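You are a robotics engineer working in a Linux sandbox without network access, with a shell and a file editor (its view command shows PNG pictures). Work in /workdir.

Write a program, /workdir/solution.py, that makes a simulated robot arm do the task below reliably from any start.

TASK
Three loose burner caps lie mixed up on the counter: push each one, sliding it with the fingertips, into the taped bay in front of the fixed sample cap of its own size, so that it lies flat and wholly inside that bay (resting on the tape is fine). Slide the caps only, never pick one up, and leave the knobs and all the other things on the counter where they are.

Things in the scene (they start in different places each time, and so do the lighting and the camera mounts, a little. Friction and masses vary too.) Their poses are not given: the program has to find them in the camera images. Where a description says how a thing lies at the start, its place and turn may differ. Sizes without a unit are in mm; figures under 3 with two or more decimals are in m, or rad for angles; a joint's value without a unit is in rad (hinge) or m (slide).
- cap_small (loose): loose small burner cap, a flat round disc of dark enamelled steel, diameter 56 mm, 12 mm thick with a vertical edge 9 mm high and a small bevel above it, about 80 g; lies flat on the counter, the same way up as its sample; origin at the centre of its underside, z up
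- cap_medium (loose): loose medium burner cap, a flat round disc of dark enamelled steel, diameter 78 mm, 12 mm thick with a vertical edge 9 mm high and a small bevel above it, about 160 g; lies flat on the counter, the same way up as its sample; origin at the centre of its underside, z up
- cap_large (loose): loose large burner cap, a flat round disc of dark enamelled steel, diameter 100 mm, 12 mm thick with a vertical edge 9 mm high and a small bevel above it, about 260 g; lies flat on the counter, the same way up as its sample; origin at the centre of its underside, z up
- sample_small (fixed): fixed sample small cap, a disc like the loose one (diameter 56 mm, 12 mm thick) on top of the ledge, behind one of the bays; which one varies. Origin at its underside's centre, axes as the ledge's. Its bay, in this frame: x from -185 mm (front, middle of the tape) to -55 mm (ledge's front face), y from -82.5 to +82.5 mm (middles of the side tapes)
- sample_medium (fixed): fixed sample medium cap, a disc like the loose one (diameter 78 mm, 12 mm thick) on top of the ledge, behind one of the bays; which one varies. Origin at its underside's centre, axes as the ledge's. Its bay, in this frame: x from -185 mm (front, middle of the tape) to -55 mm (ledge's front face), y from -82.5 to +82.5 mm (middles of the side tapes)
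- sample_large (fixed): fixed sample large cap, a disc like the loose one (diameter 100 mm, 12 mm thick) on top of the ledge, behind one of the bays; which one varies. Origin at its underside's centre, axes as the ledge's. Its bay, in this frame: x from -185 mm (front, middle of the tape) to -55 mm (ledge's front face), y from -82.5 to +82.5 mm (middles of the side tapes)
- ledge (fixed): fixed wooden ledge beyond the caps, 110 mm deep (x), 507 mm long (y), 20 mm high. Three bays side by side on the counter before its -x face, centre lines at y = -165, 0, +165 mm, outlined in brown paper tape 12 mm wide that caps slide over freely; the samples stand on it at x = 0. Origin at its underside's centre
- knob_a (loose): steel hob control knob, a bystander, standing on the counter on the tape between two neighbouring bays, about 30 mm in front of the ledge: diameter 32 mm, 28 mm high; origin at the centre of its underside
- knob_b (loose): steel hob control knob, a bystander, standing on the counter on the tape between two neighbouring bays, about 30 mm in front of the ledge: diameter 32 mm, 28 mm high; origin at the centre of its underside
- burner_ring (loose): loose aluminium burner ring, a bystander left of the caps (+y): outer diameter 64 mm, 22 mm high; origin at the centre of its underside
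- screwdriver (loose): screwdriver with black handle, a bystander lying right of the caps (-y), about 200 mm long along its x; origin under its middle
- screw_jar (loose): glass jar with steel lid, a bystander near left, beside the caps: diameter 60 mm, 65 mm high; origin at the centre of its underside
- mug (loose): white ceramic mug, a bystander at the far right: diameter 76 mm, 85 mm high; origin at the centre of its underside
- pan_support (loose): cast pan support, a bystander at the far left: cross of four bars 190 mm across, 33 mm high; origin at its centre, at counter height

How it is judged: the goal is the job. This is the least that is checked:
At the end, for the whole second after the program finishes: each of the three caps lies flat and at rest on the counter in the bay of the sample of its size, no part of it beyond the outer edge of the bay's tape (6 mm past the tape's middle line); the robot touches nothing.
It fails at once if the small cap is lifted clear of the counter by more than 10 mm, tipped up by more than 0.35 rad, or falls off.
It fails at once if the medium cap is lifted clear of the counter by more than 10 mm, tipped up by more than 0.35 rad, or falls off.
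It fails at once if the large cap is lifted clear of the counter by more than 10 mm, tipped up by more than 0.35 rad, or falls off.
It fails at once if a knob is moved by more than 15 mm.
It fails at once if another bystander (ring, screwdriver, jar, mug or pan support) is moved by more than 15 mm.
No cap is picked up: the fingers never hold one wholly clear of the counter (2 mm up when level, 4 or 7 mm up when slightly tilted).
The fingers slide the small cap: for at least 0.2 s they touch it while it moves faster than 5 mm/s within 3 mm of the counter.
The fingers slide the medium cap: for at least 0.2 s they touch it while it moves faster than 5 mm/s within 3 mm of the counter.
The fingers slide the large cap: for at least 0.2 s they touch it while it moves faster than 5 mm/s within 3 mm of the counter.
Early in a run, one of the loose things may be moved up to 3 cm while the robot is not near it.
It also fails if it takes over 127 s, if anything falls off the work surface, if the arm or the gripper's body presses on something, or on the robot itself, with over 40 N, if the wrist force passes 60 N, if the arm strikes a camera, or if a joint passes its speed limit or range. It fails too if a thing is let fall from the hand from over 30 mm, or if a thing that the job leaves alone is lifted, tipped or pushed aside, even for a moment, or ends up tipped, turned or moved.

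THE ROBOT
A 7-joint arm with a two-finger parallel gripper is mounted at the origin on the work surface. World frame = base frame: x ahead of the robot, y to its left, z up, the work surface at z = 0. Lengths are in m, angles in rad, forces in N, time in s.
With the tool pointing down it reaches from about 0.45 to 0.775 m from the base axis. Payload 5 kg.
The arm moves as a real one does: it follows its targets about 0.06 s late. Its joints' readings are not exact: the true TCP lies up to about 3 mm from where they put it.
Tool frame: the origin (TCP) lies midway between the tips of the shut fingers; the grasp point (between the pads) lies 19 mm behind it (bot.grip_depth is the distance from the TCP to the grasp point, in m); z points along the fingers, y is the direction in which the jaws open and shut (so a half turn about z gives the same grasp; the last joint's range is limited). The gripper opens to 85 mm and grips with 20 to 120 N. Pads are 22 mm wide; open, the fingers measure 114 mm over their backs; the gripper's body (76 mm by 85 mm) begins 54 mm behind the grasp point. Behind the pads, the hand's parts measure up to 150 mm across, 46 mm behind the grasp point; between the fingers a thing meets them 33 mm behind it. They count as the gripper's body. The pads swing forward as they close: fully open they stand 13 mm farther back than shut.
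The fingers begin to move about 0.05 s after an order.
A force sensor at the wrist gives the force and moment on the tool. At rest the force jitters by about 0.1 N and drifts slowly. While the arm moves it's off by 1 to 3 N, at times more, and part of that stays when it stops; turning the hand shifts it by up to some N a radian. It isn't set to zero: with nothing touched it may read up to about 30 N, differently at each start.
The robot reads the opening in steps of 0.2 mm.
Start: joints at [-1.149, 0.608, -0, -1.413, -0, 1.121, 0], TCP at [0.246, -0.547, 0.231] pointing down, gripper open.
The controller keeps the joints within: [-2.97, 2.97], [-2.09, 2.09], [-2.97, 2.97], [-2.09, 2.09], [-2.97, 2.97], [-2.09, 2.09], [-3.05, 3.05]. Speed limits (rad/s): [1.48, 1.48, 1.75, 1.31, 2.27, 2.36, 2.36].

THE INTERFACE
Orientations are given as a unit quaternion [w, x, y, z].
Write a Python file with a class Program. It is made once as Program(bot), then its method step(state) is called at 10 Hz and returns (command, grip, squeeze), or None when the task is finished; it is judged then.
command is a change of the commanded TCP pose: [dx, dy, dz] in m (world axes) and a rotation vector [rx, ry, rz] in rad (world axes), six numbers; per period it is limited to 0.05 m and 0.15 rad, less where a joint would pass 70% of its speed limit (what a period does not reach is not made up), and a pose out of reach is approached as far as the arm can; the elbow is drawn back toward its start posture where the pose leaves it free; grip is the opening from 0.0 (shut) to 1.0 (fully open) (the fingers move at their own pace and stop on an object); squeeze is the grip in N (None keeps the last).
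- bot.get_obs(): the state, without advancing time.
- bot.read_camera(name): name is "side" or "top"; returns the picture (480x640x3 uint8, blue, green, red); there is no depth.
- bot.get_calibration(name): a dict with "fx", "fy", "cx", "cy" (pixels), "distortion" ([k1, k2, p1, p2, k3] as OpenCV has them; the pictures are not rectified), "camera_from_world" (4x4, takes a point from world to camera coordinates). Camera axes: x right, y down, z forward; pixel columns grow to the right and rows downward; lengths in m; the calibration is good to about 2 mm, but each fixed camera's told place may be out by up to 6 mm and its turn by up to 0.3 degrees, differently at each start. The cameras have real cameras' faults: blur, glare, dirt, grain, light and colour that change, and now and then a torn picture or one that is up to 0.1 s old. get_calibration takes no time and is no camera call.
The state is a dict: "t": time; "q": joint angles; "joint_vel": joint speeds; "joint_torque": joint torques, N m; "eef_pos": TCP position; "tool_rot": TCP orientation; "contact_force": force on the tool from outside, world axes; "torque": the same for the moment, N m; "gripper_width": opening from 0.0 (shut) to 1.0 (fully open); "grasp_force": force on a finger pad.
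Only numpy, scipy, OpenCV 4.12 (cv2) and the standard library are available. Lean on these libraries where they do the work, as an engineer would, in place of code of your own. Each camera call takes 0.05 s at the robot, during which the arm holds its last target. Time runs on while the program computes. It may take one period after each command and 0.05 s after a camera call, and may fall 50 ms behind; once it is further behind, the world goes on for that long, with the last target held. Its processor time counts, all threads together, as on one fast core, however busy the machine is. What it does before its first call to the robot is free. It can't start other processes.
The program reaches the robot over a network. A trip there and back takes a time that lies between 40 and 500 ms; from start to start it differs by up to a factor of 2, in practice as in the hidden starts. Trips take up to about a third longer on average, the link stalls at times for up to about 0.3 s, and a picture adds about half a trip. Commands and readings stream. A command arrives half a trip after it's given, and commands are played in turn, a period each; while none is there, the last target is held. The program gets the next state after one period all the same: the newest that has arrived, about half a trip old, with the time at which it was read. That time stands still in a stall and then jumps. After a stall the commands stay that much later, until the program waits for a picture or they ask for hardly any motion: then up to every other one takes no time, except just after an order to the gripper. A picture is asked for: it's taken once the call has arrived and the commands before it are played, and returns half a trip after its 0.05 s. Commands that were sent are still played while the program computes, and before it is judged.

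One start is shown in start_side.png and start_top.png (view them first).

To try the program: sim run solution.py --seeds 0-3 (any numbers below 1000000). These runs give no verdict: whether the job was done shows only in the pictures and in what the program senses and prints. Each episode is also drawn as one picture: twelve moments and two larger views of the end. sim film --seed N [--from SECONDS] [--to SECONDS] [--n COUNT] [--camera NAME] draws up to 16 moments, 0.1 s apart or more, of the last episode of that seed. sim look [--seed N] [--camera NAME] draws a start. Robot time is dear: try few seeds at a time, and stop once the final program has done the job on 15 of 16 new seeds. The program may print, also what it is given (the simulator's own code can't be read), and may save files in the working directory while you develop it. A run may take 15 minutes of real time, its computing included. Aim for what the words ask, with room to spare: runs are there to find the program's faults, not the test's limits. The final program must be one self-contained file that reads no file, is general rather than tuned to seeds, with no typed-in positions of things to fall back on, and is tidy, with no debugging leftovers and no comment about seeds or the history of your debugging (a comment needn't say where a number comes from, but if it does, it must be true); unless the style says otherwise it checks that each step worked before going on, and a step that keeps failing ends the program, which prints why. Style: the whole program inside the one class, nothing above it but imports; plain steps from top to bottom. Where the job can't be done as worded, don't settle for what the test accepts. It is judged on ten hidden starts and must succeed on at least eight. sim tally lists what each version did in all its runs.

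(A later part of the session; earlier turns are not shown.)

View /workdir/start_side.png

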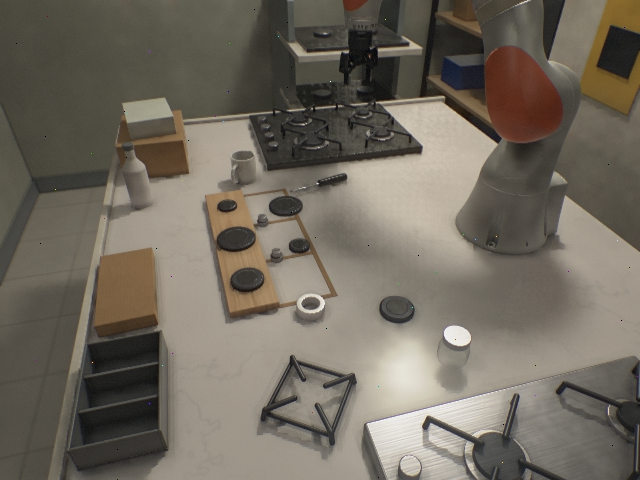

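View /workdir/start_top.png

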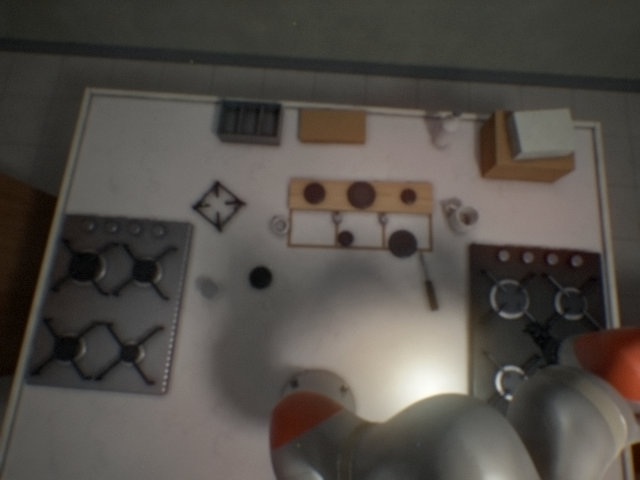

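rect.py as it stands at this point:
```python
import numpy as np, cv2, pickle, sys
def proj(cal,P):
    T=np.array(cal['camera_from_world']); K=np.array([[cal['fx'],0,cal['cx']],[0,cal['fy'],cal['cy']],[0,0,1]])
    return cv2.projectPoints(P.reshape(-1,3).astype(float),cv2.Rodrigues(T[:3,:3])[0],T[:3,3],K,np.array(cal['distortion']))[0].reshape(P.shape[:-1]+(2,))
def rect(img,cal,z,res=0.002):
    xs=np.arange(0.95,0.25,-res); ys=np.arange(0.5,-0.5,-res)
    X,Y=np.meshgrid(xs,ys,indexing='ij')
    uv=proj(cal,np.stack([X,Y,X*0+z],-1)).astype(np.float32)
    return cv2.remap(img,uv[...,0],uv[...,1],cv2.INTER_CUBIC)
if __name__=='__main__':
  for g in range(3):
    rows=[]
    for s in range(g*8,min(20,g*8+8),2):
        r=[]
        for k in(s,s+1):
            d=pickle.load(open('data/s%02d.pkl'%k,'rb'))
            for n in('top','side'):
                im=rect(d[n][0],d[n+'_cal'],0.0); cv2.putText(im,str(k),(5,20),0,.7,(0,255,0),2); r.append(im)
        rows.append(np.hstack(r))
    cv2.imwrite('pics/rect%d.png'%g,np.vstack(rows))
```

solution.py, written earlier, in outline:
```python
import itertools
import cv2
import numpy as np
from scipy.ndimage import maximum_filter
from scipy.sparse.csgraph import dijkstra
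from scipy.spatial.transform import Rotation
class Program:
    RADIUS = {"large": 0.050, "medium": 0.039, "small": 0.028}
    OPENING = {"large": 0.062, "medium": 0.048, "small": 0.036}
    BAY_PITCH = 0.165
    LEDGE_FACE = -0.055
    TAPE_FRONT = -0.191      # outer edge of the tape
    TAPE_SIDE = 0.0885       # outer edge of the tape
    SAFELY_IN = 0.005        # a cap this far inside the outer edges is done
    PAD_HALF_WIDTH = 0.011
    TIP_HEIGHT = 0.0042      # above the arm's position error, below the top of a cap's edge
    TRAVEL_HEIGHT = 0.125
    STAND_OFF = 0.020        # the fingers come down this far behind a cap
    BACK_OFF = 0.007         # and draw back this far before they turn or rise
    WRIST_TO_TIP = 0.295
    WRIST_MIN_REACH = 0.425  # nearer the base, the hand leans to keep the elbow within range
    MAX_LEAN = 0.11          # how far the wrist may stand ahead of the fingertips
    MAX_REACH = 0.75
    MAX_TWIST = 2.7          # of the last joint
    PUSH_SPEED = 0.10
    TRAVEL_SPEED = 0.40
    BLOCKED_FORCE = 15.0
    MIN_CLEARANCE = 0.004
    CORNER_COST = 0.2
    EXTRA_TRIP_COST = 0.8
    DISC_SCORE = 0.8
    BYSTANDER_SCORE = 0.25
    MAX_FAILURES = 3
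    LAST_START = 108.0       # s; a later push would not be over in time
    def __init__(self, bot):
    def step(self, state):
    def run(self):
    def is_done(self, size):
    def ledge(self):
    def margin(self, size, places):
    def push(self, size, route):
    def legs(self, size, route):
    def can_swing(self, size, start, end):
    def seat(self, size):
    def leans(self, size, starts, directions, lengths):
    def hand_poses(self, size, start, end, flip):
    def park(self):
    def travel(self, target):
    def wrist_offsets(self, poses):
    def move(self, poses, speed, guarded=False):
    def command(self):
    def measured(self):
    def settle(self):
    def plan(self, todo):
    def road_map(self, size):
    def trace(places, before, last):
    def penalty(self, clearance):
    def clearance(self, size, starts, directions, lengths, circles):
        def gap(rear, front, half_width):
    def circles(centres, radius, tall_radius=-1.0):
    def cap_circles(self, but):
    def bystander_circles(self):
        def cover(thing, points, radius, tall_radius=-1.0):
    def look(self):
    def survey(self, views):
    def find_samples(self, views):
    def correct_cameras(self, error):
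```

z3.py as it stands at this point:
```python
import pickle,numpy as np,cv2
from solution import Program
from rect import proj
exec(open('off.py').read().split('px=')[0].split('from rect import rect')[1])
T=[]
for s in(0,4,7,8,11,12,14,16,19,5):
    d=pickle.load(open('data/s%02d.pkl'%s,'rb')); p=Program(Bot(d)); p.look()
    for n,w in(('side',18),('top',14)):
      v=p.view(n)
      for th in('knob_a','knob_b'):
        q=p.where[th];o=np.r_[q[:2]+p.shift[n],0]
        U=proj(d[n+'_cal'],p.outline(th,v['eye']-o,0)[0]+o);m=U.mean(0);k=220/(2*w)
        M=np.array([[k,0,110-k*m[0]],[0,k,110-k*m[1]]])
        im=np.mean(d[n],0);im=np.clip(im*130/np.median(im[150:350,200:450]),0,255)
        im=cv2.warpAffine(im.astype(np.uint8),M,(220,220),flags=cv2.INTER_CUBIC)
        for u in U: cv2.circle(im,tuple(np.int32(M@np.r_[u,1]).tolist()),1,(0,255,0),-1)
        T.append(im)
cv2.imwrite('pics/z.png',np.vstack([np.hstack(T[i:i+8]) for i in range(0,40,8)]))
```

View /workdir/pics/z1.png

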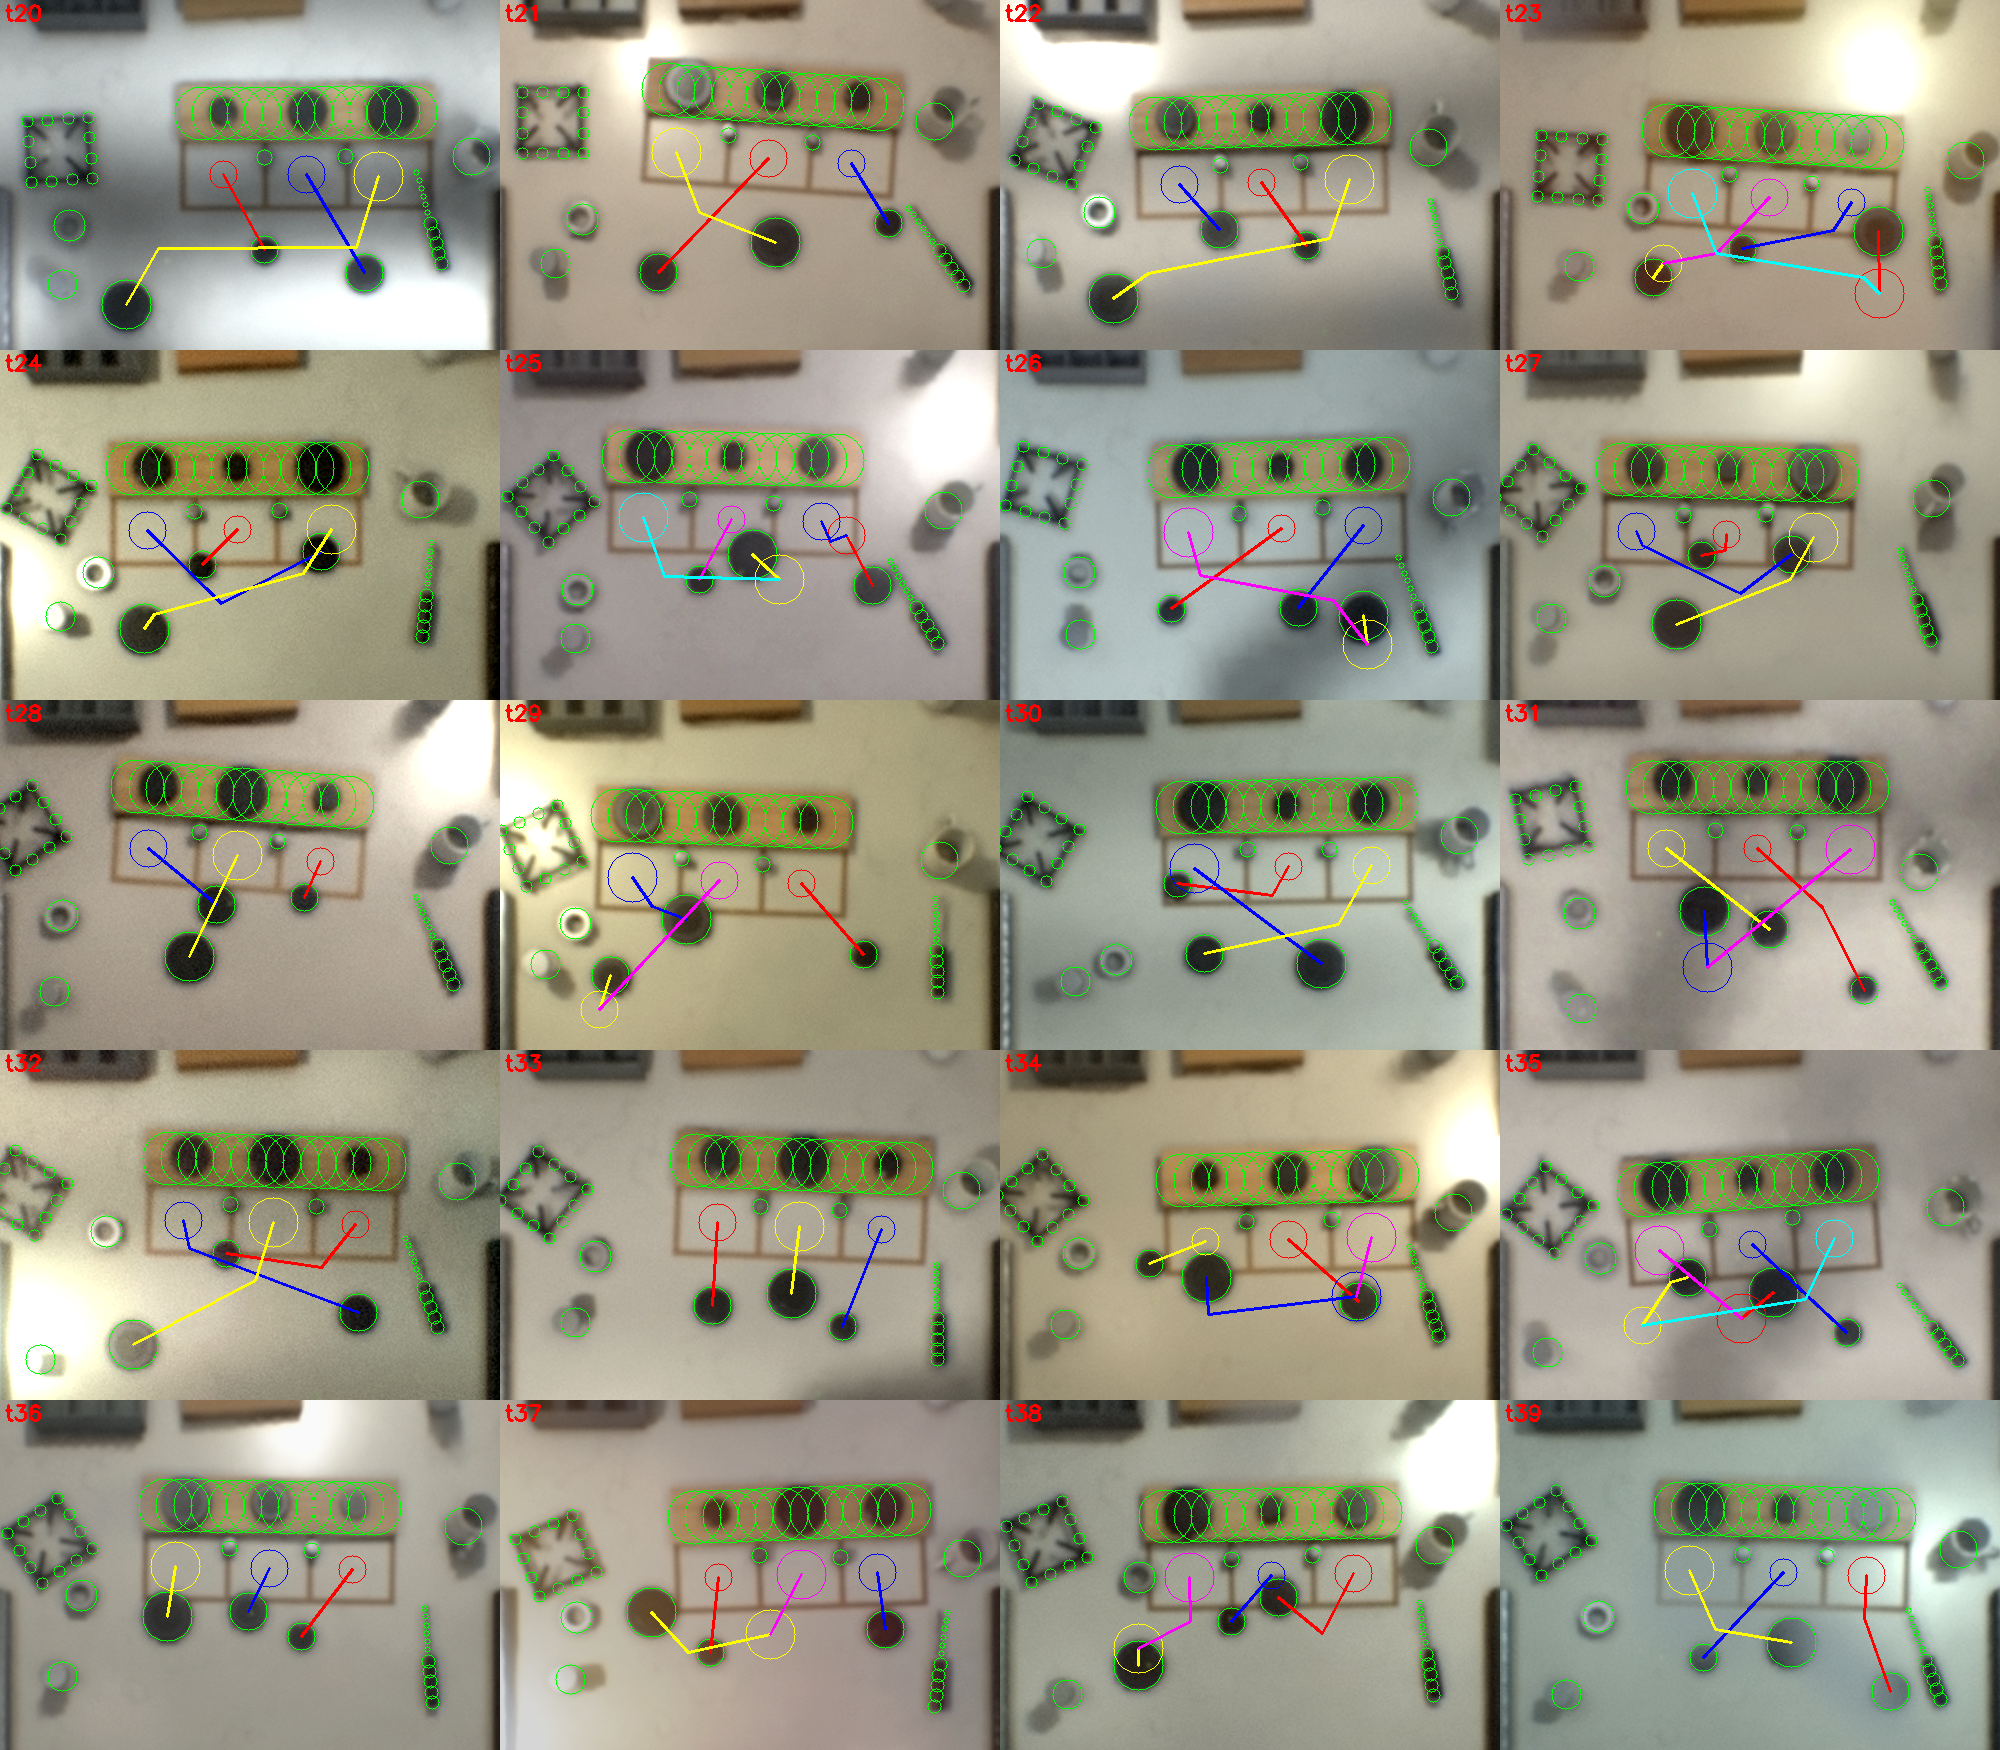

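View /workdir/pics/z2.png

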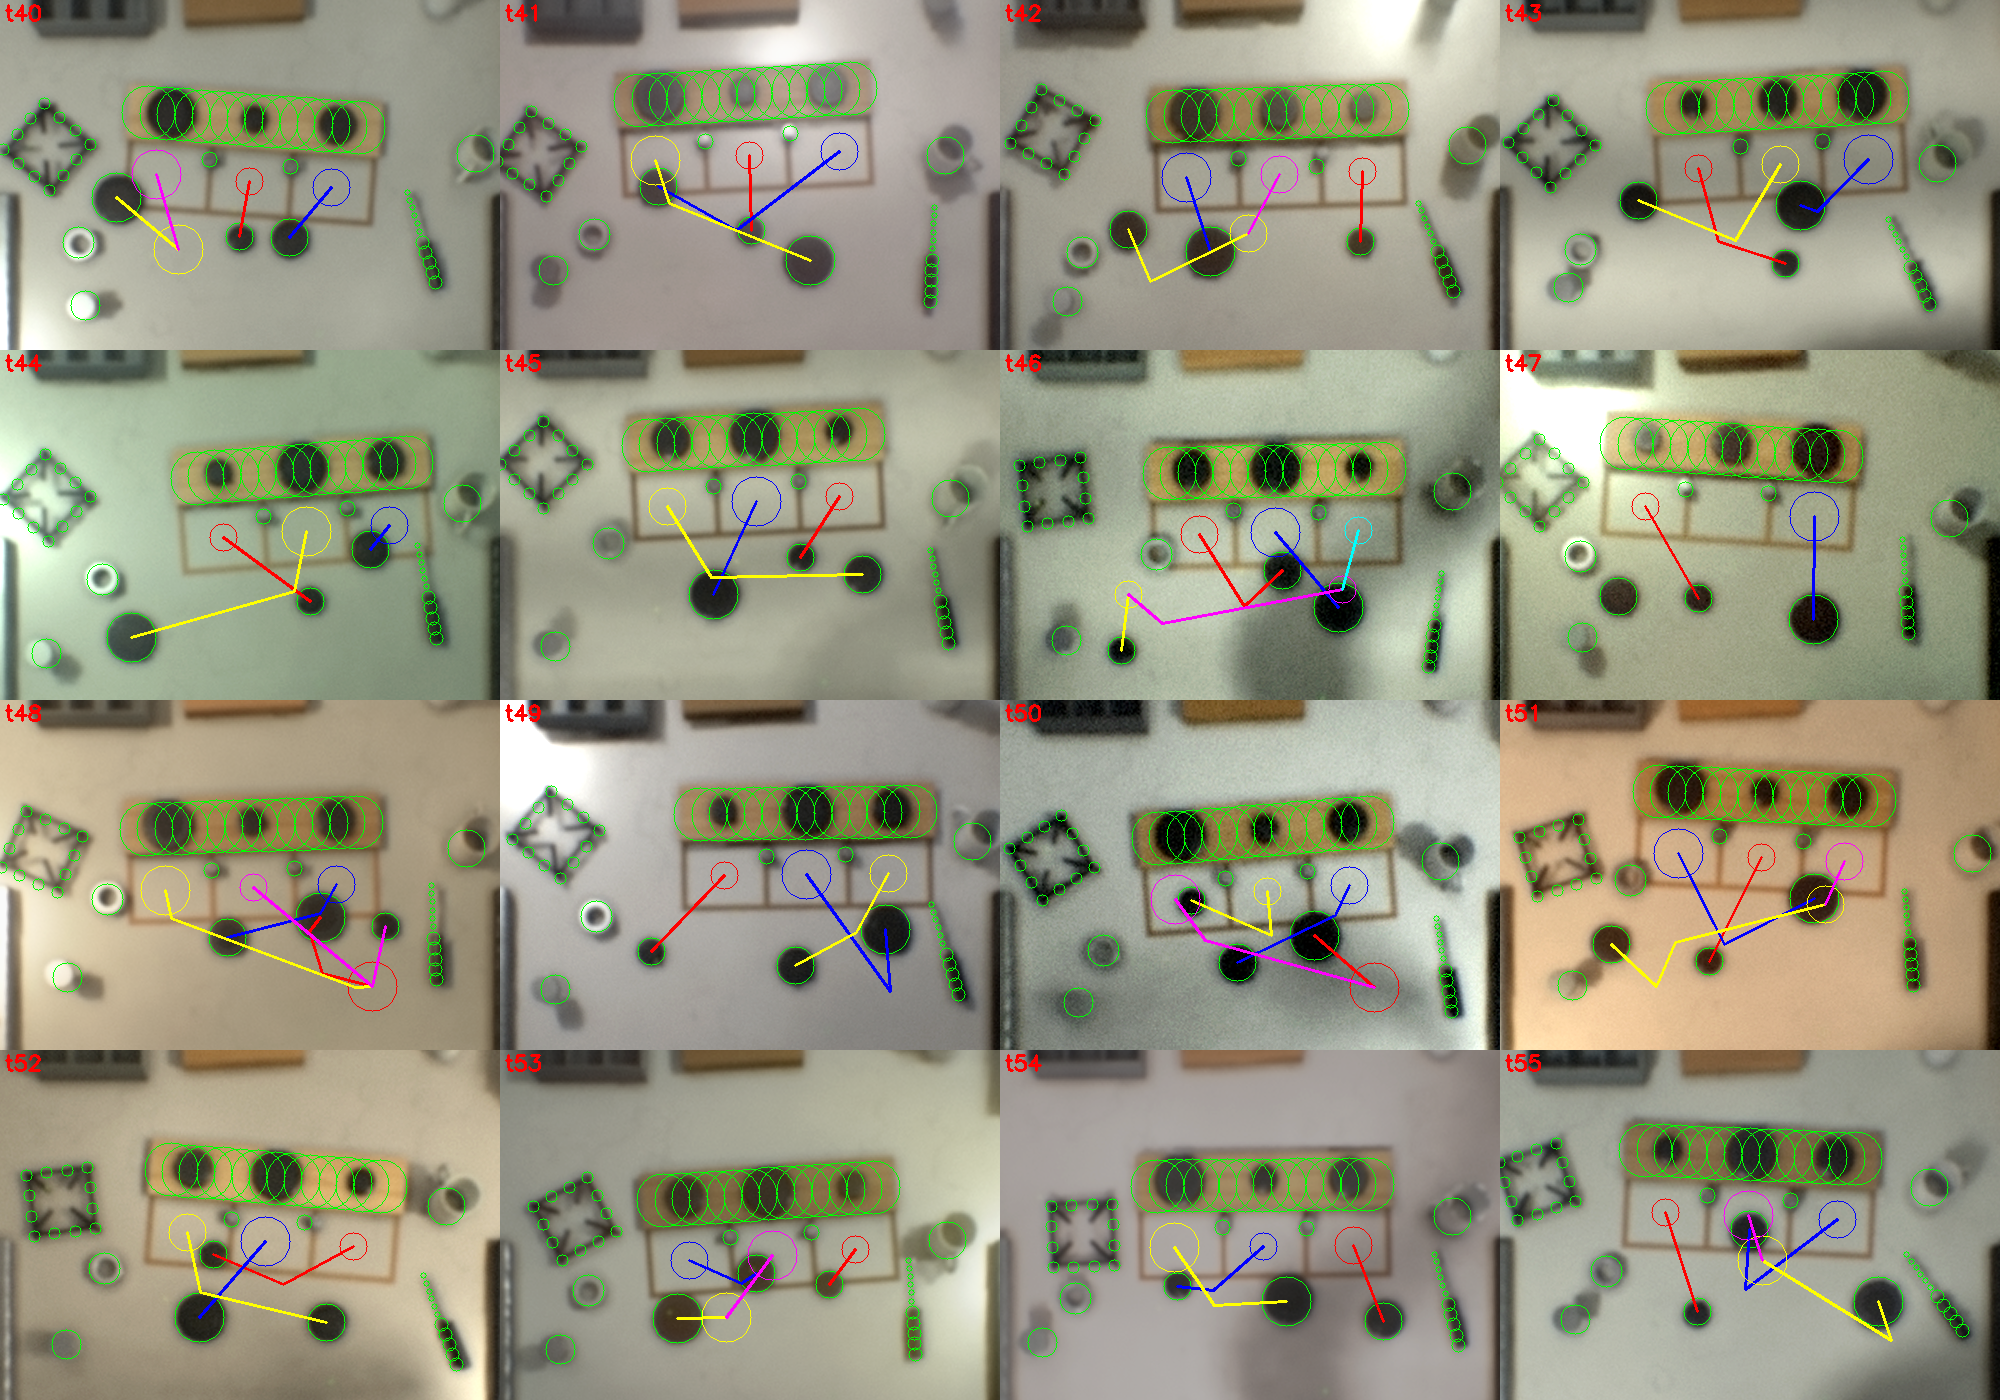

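```bash
cd /workdir; cat > z3.py <<'E'
import pickle,numpy as np,cv2
from solution import Program
from rect import proj
exec(open('off.py').read().split('px=')[0].split('from rect import rect')[1])
T=[]
for f,th,k2 in(('t42','knob_b',1),('t52','knob_b',1),('t35','knob_b',1),('s08','knob_a',1),('t46','knob_a',1),('t31','mug',2.5)):
    d=pickle.load(open('data/%s.pkl'%f,'rb')); p=Program(Bot(d)); p.look(); p.look()
    V=[p.view('top'),p.view('side')]
    o,ax=p.ledge(); nom=o+np.array([-.085,.0825 if th=='knob_a' else -.0825])@ax
    if k2==1: print(f,[(round(float(p.refine(v,th,np.r_[nom,0])[1]),2),round(float(p.refine(v,th,p.where[th])[1]),2)) for v in(V,V[:1],V[1:])])
    for v,w in zip(V,(16*k2,20*k2)):
        n=v['name'];q=p.where[th];o=np.r_[q[:2]+p.shift[n],0]
        U=proj(d[n+'_cal'],p.outline(th,v['eye']-o,0)[0]+o);m=U.mean(0);k=300/(2*w)
        M=np.array([[k,0,150-k*m[0]],[0,k,150-k*m[1]]])
        im=np.mean(d[n],0);im=np.clip(im*130/np.median(im[150:350,200:450]),0,255)
        im=cv2.warpAffine(im.astype(np.uint8),M,(300,300),flags=cv2.INTER_CUBIC)
        for u in U: cv2.circle(im,tuple(np.int32(M@np.r_[u,1]).tolist()),1,(0,255,0),-1)
        T.append(im)
cv2.imwrite('pics/z.png',np.vstack([np.hstack(T[i:i+4]) for i in range(0,12,4)]))
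E
python3 z3.py
```

View /workdir/pics/z.png

```text
t42 [(0.53, 0.52), (0.35, 0.85), (0.73, 0.24)]
t52 [(0.46, 0.48), (0.36, 0.51), (0.76, 0.67)]
t35 [(0.59, 0.6), (0.36, 0.64), (0.86, 0.86)]
s08 [(0.36, 0.37), (0.25, 0.64), (0.54, 0.3)]
t46 [(0.7, 0.7), (0.6, 0.74), (0.92, 0.92)]
```

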